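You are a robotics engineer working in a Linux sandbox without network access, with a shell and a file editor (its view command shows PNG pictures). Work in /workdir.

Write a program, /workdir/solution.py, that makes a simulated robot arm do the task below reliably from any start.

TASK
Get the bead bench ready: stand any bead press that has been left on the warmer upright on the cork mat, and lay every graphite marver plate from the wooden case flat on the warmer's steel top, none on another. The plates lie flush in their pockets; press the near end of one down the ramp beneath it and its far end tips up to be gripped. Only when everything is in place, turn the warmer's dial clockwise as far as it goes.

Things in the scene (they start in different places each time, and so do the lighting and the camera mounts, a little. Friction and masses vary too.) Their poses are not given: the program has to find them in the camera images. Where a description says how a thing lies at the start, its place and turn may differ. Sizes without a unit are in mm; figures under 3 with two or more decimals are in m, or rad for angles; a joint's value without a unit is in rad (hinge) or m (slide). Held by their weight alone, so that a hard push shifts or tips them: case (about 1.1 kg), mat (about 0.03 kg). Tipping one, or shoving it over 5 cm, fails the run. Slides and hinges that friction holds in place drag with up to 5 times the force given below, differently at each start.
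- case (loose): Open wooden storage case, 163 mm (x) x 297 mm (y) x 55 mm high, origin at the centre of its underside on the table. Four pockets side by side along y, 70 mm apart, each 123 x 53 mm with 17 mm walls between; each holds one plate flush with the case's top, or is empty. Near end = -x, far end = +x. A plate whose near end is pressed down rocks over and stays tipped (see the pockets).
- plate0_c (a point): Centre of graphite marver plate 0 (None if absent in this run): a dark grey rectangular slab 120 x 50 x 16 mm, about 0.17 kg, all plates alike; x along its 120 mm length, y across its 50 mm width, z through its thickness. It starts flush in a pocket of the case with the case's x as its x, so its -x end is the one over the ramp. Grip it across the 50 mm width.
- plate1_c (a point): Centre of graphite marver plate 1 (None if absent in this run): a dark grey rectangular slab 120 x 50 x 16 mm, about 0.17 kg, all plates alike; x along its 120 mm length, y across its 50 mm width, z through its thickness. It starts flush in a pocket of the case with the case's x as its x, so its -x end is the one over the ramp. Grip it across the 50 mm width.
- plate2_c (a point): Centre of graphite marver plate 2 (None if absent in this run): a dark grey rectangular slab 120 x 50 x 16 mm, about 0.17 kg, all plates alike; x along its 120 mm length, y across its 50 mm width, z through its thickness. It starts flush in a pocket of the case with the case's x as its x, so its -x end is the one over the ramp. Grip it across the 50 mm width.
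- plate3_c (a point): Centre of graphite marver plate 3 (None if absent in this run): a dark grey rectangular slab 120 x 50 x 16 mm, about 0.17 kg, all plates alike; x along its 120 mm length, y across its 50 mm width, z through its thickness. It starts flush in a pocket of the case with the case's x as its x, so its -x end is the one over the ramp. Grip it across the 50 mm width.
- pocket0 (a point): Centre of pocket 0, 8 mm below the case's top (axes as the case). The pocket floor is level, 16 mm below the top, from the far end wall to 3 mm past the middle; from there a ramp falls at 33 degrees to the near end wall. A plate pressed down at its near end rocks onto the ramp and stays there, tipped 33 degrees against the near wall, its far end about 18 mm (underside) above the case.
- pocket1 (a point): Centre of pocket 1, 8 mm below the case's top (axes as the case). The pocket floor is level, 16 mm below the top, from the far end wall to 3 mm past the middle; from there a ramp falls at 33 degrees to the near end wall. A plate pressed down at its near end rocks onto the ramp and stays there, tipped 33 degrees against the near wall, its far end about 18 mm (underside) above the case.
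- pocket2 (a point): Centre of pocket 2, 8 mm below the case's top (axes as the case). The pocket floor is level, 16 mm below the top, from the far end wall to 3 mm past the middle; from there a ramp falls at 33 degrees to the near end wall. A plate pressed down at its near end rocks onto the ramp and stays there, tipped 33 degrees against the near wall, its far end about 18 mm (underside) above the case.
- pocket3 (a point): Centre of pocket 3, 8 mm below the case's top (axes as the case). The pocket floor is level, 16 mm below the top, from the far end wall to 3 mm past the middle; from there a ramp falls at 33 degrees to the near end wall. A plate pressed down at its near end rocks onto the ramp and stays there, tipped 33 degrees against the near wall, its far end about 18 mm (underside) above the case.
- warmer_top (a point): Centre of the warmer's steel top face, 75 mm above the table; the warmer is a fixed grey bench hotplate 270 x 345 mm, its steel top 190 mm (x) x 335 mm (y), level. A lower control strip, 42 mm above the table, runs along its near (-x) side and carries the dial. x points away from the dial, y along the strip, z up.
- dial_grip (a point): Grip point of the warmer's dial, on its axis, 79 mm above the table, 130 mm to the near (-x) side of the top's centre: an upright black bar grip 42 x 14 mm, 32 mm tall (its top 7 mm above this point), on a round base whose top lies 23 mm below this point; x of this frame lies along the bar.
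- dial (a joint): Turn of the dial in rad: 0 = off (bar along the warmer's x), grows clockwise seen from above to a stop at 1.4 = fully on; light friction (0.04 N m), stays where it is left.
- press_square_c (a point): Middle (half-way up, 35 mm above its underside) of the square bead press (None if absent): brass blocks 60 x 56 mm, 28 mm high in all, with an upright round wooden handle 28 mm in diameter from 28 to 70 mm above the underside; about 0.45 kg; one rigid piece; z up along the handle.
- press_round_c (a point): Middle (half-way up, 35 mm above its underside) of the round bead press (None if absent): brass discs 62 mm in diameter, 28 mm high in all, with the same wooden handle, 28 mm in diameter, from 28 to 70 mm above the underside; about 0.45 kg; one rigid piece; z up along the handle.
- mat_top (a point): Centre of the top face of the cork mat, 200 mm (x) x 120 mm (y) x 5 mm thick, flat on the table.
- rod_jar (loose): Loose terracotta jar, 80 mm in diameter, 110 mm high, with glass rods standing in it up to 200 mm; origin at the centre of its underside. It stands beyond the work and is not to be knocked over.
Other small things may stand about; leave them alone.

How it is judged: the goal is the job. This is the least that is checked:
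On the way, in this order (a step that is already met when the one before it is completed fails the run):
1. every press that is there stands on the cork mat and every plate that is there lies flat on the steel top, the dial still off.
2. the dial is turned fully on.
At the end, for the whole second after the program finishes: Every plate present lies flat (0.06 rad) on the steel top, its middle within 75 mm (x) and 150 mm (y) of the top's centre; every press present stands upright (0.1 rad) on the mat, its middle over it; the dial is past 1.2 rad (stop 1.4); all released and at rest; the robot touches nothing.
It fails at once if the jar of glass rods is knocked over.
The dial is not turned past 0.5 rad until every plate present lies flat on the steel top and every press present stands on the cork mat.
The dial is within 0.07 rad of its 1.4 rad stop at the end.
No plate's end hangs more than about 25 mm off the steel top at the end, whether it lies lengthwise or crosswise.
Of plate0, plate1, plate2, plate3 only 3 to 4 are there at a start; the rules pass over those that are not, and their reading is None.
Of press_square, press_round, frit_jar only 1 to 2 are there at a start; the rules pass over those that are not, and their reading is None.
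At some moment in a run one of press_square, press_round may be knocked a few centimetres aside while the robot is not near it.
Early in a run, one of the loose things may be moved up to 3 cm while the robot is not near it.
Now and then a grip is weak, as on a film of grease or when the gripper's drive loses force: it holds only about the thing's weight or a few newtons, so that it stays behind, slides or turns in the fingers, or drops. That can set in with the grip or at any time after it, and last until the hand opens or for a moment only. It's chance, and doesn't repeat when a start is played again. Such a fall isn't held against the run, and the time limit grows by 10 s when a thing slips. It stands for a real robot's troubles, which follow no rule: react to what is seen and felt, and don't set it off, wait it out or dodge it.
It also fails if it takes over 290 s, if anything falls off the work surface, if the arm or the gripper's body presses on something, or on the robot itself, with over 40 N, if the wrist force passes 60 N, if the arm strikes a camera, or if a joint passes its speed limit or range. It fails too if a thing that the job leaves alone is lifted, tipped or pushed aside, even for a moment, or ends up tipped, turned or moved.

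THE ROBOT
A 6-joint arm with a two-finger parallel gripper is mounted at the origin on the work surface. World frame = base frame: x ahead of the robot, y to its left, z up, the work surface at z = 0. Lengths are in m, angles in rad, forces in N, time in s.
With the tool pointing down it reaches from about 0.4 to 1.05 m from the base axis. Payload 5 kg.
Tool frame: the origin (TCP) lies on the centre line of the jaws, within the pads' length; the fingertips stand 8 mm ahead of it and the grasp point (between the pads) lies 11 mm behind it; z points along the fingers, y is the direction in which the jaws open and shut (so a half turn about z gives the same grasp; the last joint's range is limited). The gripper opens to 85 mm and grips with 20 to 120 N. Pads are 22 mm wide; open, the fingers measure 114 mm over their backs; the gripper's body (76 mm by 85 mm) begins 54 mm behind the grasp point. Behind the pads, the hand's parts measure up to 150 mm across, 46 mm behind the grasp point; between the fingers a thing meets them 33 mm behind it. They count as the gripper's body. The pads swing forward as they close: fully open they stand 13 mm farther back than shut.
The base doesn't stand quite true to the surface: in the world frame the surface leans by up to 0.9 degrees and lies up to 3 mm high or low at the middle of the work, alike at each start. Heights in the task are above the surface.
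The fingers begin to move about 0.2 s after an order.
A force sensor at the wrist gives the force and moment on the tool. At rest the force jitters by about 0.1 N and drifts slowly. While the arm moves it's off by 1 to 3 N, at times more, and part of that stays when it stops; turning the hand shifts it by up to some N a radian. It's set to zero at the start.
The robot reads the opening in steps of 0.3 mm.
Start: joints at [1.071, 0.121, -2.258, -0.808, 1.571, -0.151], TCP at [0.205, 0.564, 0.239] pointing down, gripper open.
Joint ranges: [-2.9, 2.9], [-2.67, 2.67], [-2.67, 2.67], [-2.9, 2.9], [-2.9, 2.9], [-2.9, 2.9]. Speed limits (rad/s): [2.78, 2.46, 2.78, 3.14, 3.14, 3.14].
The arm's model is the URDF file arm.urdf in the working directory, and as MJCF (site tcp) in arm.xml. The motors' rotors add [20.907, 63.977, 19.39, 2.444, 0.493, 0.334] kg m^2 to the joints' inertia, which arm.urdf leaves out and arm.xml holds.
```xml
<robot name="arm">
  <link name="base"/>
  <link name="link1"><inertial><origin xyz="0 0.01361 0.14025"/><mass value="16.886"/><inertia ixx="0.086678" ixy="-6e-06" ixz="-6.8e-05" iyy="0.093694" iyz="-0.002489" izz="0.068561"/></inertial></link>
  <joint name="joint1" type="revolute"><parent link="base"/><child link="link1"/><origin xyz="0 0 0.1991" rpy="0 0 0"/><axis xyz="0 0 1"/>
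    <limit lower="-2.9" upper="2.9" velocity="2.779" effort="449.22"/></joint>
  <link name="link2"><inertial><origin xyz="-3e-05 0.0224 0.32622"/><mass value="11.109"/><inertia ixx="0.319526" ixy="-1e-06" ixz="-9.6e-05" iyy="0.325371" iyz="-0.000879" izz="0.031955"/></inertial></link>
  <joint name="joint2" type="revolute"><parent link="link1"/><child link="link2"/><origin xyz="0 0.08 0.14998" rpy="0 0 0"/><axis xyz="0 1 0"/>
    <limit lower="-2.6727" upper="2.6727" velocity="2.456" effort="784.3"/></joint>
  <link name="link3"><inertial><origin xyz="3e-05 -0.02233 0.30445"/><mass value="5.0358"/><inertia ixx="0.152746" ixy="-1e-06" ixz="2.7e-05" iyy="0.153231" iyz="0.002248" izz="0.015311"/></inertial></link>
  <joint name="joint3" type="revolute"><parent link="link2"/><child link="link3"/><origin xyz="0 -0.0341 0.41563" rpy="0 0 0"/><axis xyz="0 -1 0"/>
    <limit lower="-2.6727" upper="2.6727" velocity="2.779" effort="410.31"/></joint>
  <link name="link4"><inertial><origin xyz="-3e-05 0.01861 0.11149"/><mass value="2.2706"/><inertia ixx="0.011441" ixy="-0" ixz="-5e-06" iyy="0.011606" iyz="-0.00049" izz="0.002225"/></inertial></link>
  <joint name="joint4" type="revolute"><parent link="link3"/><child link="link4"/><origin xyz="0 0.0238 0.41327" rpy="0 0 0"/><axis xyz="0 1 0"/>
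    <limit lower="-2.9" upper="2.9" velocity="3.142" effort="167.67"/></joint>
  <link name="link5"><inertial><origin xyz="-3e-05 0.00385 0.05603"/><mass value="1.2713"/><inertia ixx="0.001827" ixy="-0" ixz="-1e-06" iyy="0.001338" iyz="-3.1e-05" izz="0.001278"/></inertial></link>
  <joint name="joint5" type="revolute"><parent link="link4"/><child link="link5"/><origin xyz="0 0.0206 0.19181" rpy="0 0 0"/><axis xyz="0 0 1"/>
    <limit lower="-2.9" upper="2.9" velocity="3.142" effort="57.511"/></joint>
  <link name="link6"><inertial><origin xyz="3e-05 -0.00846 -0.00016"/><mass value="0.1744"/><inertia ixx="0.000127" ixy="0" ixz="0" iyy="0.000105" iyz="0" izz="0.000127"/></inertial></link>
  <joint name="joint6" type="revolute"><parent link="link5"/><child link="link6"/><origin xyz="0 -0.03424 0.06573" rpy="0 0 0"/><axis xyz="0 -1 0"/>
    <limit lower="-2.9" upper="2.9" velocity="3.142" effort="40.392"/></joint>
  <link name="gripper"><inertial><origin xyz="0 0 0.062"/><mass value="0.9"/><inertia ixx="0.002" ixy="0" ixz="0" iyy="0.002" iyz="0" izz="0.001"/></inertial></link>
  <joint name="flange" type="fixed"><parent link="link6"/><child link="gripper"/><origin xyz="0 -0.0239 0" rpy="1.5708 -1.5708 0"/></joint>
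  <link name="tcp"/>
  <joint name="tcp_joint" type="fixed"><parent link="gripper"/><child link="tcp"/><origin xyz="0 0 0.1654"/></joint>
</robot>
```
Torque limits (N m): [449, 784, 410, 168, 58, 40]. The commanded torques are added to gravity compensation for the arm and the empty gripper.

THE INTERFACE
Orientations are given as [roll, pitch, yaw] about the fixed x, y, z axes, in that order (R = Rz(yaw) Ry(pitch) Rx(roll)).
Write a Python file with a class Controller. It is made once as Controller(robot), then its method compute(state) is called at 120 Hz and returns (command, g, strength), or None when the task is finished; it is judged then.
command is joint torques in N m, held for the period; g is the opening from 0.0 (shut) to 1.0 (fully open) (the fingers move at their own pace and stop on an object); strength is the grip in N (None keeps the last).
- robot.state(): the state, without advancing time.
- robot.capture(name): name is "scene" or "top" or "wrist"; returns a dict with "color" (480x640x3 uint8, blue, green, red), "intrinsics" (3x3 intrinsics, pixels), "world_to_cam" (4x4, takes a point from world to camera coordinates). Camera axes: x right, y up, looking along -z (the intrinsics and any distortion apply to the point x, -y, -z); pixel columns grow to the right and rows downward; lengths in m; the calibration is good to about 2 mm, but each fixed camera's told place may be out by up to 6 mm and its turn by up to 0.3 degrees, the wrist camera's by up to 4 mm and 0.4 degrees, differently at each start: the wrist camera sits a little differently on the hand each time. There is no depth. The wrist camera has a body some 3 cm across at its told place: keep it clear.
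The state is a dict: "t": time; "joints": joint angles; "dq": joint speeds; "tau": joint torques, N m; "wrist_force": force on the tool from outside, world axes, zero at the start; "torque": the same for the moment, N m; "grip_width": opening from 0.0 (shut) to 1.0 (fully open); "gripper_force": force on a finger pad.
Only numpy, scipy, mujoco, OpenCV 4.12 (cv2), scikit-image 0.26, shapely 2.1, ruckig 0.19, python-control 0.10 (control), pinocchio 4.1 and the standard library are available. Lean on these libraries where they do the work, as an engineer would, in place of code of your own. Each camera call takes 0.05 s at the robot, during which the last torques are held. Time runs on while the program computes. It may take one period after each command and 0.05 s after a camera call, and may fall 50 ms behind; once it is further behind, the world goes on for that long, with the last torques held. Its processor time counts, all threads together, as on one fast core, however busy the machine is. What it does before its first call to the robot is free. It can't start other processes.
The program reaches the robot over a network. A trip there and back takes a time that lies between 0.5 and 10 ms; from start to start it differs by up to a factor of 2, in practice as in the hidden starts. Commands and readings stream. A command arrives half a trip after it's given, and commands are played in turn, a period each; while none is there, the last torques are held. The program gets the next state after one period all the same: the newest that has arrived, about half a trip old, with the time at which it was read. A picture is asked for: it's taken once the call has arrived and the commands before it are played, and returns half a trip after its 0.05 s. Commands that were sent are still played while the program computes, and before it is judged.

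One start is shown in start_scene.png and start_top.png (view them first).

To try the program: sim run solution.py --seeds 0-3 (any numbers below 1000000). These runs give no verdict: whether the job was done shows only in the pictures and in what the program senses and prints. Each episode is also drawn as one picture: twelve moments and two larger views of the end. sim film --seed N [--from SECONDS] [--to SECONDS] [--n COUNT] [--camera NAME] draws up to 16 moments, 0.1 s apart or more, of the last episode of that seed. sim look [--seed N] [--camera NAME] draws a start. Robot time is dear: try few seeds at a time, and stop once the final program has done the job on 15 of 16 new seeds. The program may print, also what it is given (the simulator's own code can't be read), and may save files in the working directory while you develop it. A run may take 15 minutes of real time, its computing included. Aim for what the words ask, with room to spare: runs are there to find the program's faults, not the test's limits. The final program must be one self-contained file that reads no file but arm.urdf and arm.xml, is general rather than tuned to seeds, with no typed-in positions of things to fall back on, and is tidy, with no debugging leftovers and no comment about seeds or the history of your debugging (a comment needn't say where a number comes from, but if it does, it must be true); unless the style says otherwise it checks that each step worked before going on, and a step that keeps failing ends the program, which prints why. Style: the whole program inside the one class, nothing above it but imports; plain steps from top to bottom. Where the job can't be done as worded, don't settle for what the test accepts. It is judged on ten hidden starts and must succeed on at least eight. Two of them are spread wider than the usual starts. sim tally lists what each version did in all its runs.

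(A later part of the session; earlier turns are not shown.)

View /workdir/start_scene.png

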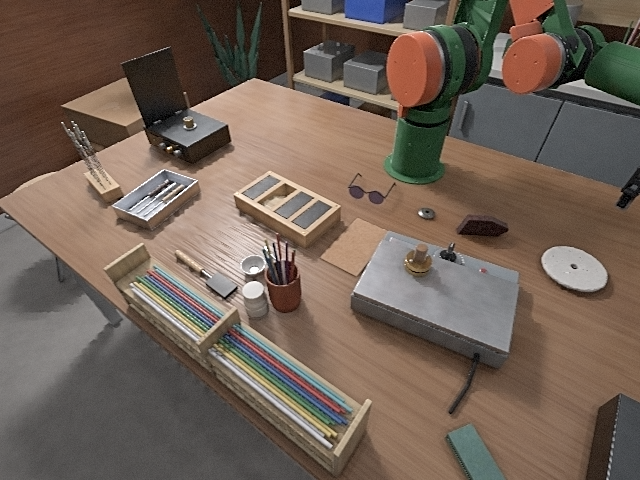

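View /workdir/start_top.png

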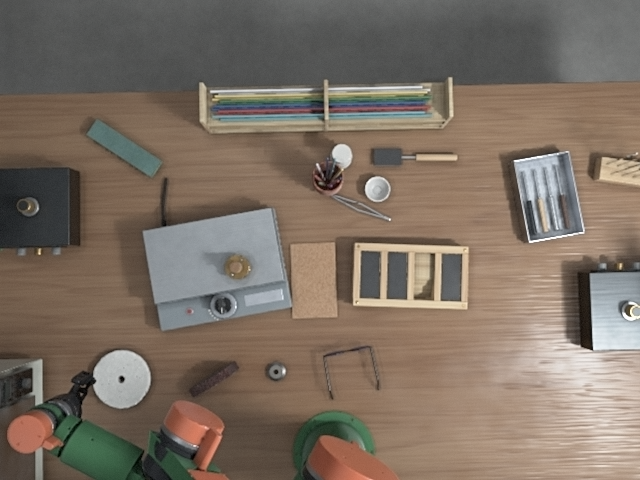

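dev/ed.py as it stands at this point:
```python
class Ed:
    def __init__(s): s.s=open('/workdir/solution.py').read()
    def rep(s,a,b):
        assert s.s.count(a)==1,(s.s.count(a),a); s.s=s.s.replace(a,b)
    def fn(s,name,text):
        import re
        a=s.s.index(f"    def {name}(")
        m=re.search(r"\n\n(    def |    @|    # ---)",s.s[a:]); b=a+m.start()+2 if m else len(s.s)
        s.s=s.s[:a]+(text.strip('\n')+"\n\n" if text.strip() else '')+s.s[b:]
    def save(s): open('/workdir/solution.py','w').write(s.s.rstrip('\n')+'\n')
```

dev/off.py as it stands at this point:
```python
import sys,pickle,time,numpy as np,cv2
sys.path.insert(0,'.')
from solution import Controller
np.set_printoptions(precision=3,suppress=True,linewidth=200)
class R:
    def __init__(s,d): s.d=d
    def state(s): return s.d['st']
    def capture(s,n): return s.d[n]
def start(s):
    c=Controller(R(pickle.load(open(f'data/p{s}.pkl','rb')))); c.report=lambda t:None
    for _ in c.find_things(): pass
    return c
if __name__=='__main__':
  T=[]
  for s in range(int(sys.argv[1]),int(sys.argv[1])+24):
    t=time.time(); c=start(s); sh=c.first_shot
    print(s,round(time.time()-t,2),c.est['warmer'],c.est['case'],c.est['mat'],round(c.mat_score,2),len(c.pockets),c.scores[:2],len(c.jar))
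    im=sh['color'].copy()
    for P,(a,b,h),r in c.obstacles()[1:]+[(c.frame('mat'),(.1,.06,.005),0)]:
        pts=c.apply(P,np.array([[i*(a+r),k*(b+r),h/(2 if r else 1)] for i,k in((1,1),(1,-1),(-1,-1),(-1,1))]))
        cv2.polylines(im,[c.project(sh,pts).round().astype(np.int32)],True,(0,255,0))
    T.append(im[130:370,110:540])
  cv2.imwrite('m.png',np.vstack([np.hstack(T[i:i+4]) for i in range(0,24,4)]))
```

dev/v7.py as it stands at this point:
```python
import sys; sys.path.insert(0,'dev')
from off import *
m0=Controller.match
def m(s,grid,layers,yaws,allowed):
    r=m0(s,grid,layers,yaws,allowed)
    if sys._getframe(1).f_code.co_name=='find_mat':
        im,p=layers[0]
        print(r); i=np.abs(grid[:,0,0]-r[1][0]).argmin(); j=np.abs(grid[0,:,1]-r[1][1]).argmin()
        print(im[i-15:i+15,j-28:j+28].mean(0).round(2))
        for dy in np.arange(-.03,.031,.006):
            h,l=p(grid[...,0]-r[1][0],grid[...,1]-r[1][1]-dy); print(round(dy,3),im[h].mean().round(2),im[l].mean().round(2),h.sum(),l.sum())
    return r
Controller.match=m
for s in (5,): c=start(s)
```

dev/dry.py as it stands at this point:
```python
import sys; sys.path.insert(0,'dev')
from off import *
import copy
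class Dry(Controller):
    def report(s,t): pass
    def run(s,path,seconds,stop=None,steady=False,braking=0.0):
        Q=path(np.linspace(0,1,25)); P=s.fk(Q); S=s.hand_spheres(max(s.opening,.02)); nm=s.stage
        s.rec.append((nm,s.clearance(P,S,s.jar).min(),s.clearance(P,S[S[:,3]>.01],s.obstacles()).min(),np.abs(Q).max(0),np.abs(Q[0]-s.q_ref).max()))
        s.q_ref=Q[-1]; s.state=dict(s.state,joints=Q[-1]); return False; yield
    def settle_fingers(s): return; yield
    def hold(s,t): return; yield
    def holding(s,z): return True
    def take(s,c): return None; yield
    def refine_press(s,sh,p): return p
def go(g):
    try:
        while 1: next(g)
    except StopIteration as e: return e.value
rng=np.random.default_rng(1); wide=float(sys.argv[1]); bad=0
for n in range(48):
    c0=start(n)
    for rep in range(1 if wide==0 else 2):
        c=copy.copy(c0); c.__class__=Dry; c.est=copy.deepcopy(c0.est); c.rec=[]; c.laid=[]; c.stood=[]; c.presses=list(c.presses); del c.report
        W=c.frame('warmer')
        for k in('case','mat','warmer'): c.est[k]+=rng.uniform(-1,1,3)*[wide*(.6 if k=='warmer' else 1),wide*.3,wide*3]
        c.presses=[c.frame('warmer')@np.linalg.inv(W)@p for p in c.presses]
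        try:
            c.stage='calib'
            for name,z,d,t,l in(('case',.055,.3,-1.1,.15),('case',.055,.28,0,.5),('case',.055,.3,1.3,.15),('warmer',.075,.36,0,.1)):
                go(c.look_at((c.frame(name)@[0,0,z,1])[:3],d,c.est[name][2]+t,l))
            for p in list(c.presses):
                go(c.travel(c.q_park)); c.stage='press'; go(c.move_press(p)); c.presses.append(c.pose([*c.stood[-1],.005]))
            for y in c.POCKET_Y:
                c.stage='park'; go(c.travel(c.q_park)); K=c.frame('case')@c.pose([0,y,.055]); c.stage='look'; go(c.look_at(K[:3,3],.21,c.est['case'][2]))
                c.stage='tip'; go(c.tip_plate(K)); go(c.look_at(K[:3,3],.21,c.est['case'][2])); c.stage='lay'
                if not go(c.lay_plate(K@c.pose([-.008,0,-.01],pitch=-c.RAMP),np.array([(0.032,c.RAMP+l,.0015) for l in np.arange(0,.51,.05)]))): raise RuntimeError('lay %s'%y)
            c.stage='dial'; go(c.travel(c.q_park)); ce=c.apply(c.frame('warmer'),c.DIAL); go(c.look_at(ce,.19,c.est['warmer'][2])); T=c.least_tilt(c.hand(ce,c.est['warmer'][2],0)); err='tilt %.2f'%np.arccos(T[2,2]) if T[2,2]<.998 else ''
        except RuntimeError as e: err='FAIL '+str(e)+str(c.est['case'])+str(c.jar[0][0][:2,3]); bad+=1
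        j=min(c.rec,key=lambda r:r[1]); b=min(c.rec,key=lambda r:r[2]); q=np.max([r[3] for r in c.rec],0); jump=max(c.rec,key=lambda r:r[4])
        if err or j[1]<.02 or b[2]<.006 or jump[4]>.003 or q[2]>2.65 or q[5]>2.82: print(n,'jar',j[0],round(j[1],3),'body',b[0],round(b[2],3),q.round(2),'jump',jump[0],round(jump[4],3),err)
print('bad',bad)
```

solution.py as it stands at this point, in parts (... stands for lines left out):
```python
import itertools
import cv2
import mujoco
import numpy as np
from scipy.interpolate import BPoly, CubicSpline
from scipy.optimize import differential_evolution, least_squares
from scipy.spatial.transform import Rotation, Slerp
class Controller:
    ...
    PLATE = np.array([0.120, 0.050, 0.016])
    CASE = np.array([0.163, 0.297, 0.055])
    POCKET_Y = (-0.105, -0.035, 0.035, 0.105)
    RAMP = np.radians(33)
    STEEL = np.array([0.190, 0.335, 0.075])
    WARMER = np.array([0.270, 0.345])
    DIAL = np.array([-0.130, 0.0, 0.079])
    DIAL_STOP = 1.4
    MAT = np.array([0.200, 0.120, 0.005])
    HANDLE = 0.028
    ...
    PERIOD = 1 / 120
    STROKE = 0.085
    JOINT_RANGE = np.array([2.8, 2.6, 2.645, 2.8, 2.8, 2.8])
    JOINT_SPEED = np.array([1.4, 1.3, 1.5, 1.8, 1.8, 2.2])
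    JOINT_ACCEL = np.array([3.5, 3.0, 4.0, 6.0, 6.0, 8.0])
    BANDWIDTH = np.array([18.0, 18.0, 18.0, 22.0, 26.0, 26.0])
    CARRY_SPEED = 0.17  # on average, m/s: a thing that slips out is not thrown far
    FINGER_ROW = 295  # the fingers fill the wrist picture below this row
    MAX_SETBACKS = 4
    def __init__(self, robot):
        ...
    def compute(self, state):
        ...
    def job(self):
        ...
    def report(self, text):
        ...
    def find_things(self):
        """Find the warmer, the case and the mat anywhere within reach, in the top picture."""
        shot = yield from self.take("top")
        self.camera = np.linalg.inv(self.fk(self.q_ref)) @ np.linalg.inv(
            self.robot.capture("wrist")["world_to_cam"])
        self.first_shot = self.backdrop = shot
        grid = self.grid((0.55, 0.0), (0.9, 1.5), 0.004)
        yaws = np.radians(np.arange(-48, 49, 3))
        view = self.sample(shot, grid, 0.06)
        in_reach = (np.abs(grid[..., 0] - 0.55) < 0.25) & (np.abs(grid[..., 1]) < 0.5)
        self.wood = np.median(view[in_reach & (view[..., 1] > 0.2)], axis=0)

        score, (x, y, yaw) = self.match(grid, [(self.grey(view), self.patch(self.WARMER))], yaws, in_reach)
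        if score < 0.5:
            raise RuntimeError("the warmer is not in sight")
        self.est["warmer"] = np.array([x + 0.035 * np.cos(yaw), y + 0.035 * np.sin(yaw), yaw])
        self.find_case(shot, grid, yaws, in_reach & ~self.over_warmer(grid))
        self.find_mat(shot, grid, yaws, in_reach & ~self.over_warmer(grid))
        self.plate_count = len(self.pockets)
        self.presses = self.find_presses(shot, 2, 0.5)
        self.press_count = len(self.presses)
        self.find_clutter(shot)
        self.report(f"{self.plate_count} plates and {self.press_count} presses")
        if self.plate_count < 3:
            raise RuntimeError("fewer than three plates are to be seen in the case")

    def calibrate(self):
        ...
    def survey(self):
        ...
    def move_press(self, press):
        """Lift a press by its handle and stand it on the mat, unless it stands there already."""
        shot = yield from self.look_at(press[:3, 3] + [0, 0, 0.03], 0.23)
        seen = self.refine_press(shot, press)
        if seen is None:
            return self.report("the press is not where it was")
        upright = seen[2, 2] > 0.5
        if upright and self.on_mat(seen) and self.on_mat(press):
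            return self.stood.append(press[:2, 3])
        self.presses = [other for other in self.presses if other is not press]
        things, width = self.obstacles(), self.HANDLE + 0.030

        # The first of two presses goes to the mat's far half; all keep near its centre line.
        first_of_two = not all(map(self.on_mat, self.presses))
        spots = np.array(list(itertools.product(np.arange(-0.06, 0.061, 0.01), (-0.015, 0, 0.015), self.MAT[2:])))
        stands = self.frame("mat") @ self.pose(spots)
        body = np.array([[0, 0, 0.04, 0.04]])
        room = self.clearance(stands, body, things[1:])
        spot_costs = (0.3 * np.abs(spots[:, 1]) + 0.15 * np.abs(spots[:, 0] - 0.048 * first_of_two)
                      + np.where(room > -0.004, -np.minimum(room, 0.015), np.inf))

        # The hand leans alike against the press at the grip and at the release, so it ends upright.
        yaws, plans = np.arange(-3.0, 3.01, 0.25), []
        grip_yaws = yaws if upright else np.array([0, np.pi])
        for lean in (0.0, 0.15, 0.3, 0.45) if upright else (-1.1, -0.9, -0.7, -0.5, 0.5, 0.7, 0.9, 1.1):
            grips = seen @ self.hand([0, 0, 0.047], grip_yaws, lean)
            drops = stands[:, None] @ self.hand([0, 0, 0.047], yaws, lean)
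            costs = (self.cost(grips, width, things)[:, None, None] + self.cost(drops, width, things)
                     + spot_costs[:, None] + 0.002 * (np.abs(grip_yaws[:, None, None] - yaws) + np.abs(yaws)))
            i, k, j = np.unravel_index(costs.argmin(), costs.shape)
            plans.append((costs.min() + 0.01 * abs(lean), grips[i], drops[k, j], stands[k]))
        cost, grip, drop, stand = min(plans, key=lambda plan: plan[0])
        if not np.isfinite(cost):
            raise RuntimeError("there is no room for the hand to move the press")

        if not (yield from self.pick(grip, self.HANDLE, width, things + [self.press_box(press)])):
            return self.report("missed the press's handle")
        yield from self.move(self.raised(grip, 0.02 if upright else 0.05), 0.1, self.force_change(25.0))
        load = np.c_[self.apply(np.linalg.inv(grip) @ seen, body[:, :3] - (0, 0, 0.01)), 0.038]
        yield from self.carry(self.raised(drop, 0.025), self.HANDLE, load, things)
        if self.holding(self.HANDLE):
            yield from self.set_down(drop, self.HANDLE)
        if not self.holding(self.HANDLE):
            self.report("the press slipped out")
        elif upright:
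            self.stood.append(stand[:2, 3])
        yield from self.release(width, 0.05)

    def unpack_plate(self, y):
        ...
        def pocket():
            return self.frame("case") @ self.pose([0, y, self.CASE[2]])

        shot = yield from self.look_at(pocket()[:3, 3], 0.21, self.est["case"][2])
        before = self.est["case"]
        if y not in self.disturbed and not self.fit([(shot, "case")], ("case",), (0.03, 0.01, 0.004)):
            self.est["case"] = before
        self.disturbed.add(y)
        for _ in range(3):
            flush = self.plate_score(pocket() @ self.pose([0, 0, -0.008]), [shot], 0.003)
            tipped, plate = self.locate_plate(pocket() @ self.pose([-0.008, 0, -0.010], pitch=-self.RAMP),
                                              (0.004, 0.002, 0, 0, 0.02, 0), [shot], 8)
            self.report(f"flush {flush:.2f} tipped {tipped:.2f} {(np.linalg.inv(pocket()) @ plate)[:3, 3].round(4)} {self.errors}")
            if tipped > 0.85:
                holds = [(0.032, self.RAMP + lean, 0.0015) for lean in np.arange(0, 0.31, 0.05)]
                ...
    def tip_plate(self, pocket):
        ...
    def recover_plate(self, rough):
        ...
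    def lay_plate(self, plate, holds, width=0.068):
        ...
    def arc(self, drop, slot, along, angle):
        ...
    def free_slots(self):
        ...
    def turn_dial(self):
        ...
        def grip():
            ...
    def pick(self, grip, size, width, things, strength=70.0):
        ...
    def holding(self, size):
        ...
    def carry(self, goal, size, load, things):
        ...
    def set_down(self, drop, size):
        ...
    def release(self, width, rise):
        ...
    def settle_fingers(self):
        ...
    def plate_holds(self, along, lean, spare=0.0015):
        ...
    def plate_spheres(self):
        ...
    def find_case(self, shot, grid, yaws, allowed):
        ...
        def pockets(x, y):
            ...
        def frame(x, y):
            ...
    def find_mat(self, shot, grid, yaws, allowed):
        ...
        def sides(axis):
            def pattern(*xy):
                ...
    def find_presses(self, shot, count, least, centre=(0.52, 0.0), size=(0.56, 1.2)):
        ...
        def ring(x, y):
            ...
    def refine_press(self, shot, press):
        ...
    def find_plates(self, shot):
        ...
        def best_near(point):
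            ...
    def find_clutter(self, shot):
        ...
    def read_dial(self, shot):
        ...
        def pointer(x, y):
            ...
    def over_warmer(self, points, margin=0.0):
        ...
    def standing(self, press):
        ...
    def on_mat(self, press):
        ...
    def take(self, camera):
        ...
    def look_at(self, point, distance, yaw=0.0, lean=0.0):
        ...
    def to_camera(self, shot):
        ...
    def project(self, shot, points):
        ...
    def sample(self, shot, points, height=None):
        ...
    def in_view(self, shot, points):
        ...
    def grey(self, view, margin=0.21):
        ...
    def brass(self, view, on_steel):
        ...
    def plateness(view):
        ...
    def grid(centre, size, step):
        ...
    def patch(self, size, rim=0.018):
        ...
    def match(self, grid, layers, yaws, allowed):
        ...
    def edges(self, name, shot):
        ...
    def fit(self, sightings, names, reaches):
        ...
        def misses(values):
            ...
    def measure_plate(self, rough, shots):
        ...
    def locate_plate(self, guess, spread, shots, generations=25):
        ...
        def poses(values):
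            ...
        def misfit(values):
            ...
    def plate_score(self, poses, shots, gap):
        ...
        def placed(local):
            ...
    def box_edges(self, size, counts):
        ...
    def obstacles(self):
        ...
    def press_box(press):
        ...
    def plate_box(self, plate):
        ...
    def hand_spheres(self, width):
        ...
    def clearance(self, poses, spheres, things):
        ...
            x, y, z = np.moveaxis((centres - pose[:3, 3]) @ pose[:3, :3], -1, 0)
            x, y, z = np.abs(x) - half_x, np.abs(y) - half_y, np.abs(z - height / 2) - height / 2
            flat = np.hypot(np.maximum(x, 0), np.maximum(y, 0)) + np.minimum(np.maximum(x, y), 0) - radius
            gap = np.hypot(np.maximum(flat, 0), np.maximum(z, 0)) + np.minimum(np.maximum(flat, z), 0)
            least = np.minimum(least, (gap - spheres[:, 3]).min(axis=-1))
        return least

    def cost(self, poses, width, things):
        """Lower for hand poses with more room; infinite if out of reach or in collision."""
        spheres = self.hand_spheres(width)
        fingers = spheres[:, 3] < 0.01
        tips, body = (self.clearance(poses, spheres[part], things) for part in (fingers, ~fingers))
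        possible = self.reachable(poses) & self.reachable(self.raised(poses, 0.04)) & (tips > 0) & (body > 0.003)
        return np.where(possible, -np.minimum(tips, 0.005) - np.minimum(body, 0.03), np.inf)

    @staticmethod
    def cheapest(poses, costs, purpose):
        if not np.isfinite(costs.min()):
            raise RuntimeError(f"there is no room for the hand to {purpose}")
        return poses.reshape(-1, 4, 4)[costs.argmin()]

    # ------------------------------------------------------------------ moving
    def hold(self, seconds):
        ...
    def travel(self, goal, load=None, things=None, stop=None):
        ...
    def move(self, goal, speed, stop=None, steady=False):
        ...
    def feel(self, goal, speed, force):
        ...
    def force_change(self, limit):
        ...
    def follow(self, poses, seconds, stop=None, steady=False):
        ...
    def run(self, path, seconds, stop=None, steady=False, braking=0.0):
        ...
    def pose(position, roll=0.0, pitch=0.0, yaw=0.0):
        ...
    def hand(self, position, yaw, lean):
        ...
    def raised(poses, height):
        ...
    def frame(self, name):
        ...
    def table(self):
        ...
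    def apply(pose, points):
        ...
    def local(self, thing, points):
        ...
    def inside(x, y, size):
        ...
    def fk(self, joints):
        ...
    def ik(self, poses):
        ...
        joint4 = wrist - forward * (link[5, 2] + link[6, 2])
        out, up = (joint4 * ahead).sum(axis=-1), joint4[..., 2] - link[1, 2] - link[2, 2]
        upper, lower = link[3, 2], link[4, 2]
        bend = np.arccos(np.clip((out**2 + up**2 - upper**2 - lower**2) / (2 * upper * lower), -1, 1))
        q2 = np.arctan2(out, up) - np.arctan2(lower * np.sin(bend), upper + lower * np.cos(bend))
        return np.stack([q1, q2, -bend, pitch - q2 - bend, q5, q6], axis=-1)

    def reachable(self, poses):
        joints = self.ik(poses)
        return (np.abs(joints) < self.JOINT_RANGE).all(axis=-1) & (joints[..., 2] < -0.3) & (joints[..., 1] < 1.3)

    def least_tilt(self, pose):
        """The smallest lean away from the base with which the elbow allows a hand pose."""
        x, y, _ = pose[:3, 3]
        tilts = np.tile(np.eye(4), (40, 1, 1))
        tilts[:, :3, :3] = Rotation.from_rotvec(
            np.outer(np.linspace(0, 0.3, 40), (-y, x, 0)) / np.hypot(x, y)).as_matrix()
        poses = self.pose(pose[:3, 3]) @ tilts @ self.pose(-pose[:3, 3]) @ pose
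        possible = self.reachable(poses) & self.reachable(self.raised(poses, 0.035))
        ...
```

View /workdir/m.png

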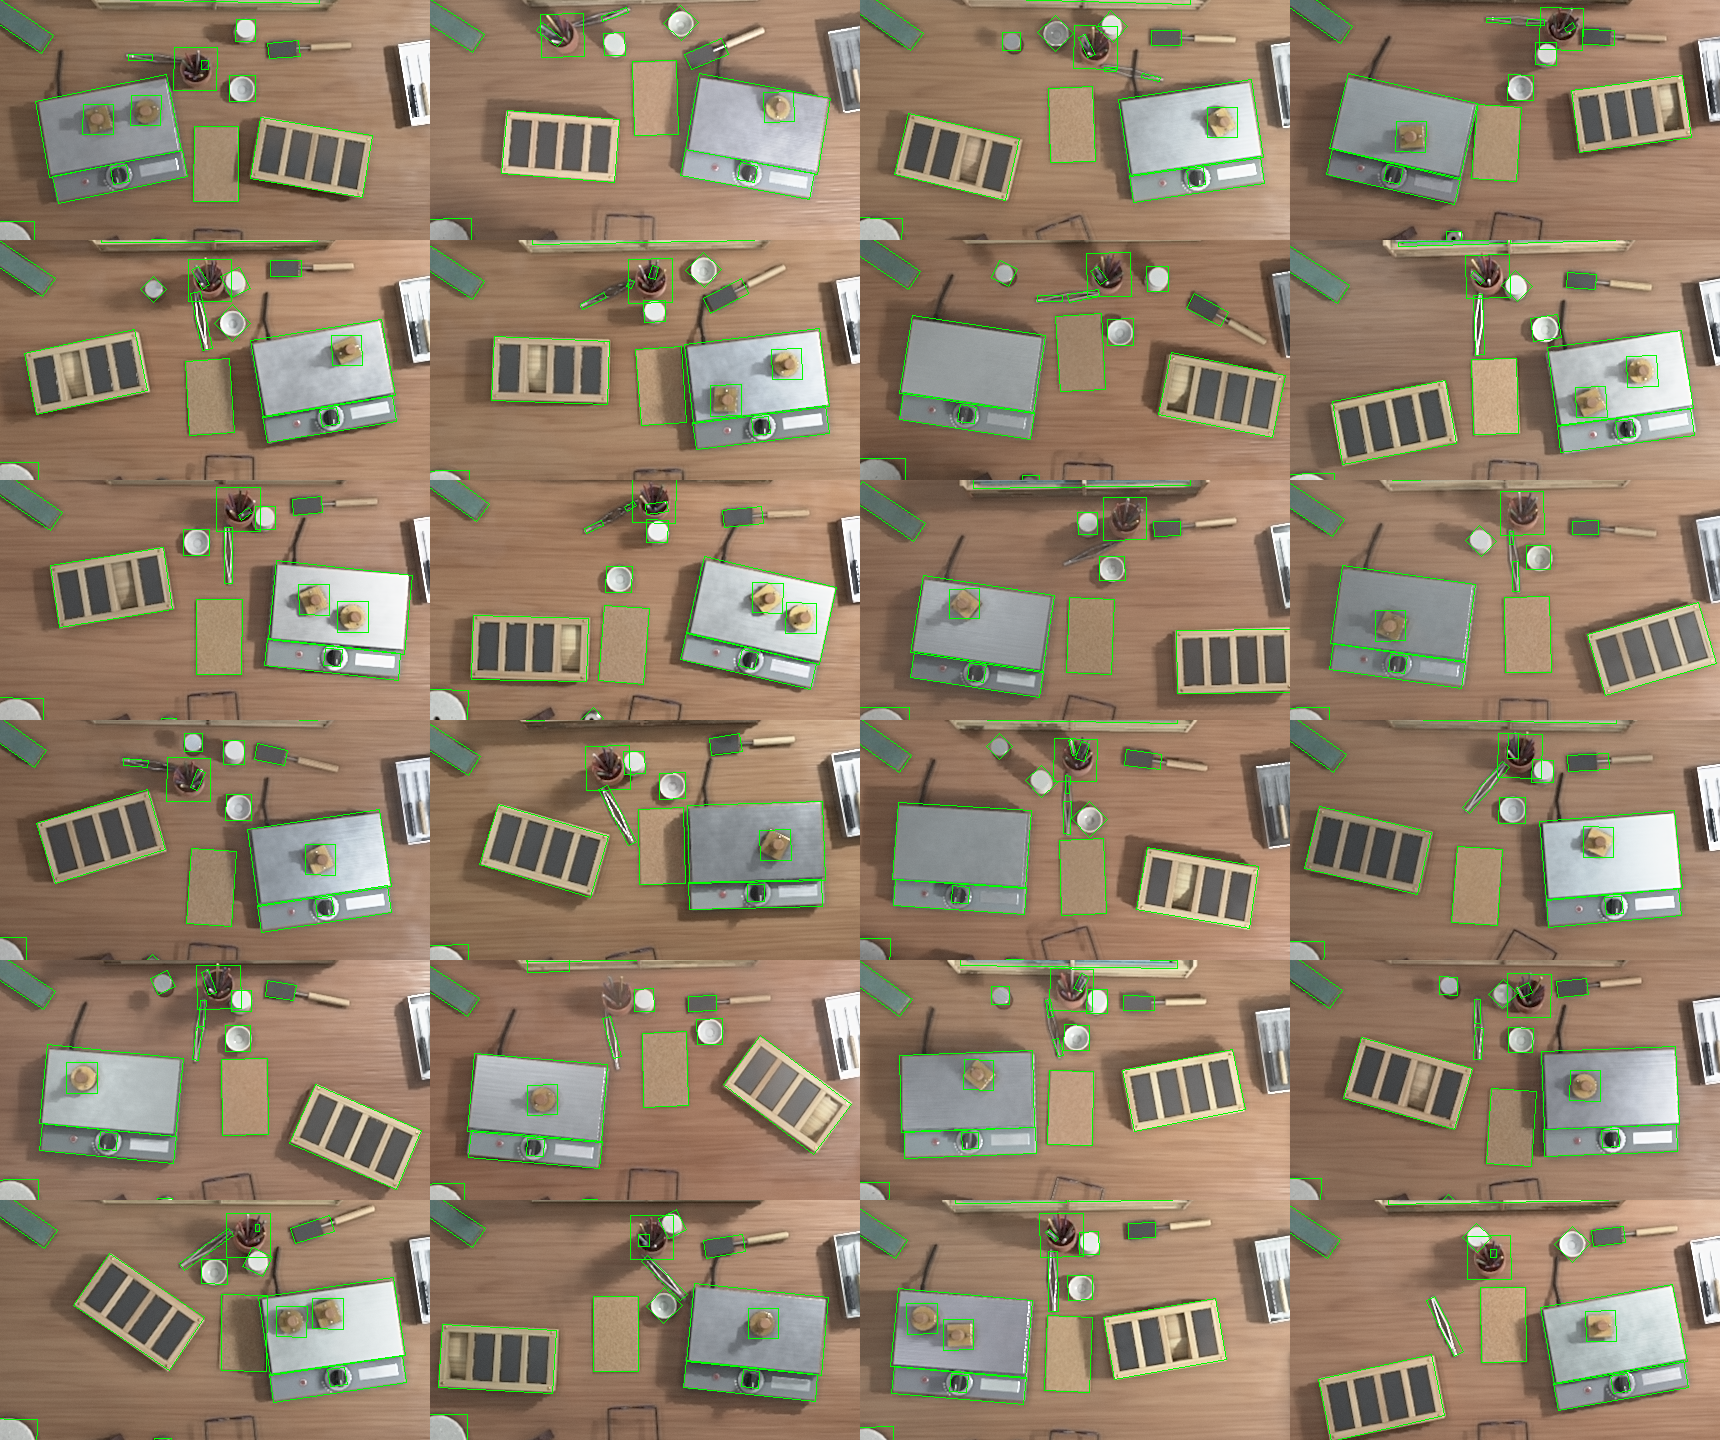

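```bash
cd /workdir; cat > /tmp/e.py <<'E'
import sys; sys.path.insert(0,'dev')
from ed import Ed
e=Ed()
e.fn('cost','''
    def cost(self, poses, width, things):
        """Lower for hand poses with more room; infinite if out of reach or in collision."""
        spheres = self.hand_spheres(width)
        fingers = spheres[:, 3] < 0.01
        tips, body = (self.clearance(poses, spheres[part], things) for part in (fingers, ~fingers))
        jar = self.clearance(poses, spheres, self.jar)
        possible = self.reachable(poses) & self.reachable(self.raised(poses, 0.04)) & (tips > 0) & (body > 0.003)
        return np.where(possible, -np.minimum(tips, 0.005) - np.minimum(body, 0.03) - 2 * np.minimum(jar, 0.03), np.inf)
''')
e.fn('reachable','''
    def reachable(self, poses):
        """True within the joint ranges, with the arm neither stretched out nor folded onto its base."""
        joints = self.ik(poses)
        shoulder, elbow = joints[..., 1], joints[..., 2]
        return (np.abs(joints) < self.JOINT_RANGE).all(axis=-1) & (elbow < -0.3) & (shoulder - elbow < 3.45)
''')
e.rep("np.arange(0, 0.31, 0.05)]","np.arange(-0.3, 0.51, 0.05)]")
e.rep("np.arange(-48, 49, 3)","np.arange(-60, 61, 3)")
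e.rep("np.arange(-0.06, 0.061, 0.01), (-0.015, 0, 0.015), self.MAT[2:])","np.arange(-0.06, 0.061, 0.01), np.linspace(-0.027, 0.027, 7),\n                                                self.MAT[2:])")
e.save()
E
python /tmp/e.py; sed -i 's/np.arange(0,.51,.05)/np.arange(-.3,.51,.05)/; s/ or b\[2\]<.006/ or (b[2]<.006 and b[0]!="tip")/; s/b=min(c.rec,key=lambda r:r\[2\])/b=min([r for r in c.rec if r[0]!="tip"],key=lambda r:r[2])/' dev/dry.py
export OMP_NUM_THREADS=1; python dev/dry.py 0 > /tmp/a & python dev/dry.py 0.04 > /tmp/b &
cat > dev/v7.py <<'E'
import sys; sys.path.insert(0,'dev')
from off import *
g=lambda a,lo,hi: cv2.cvtColor(np.clip((a-lo)/(hi-lo)*255,0,255).astype(np.uint8),cv2.COLOR_GRAY2BGR)
T=[]
for s in (41,40):
    c=start(s); ch=c.first_shot['channels']; print(c.wood,c.jar[0][0][:3,3]); T.append(np.hstack([c.first_shot['color'],g(ch[...,1],-.1,.8),g(ch[...,2]-c.wood[2],-.1,.1)]))
cv2.imwrite('m.png',np.vstack(T))
E
python dev/v7.py; wait; cat /tmp/a /tmp/b
```

View /workdir/m.png

```text
[ 4.859  0.42  -0.017] [0.882 0.236 0.   ]
[ 4.889  0.375 -0.011] [ 0.766 -0.004  0.   ]
0 jar dial 0.013 body lay 0.01 [1.07 0.86 2.65 2.01 1.98 2.12] jump tip 0.001 
21 jar tip 0.015 body lay 0.01 [1.07 0.74 2.63 1.71 2.02 1.94] jump lay 0.0 
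bad 0
0 jar dial 0.017 body lay 0.01 [1.07 0.91 2.64 2.04 2.02 2.1 ] jump lay 0.0 
3 jar lay 0.079 body lay 0.009 [1.07 0.7  2.63 1.59 2.15 2.18] jump lay 0.0 tilt 0.07
21 jar park 0.007 body park 0.007 [1.07 0.73 2.62 1.7  2.02 1.92] jump lay 0.0 
21 jar tip 0.011 body lay 0.01 [1.07 0.74 2.63 1.56 2.13 1.86] jump lay 0.0 
34 jar look 0.053 body lay 0.01 [1.07 0.7  2.64 1.7  2.15 2.24] jump lay 0.0 tilt 0.08
40 jar look 0.106 body lay 0.01 [1.14 0.66 2.64 1.64 2.15 1.84] jump lay 0.0 tilt 0.10
41 jar lay 0.171 body lay 0.01 [1.07 0.68 2.62 1.5  2.15 1.7 ] jump lay 0.0 tilt 0.08
bad 0
```

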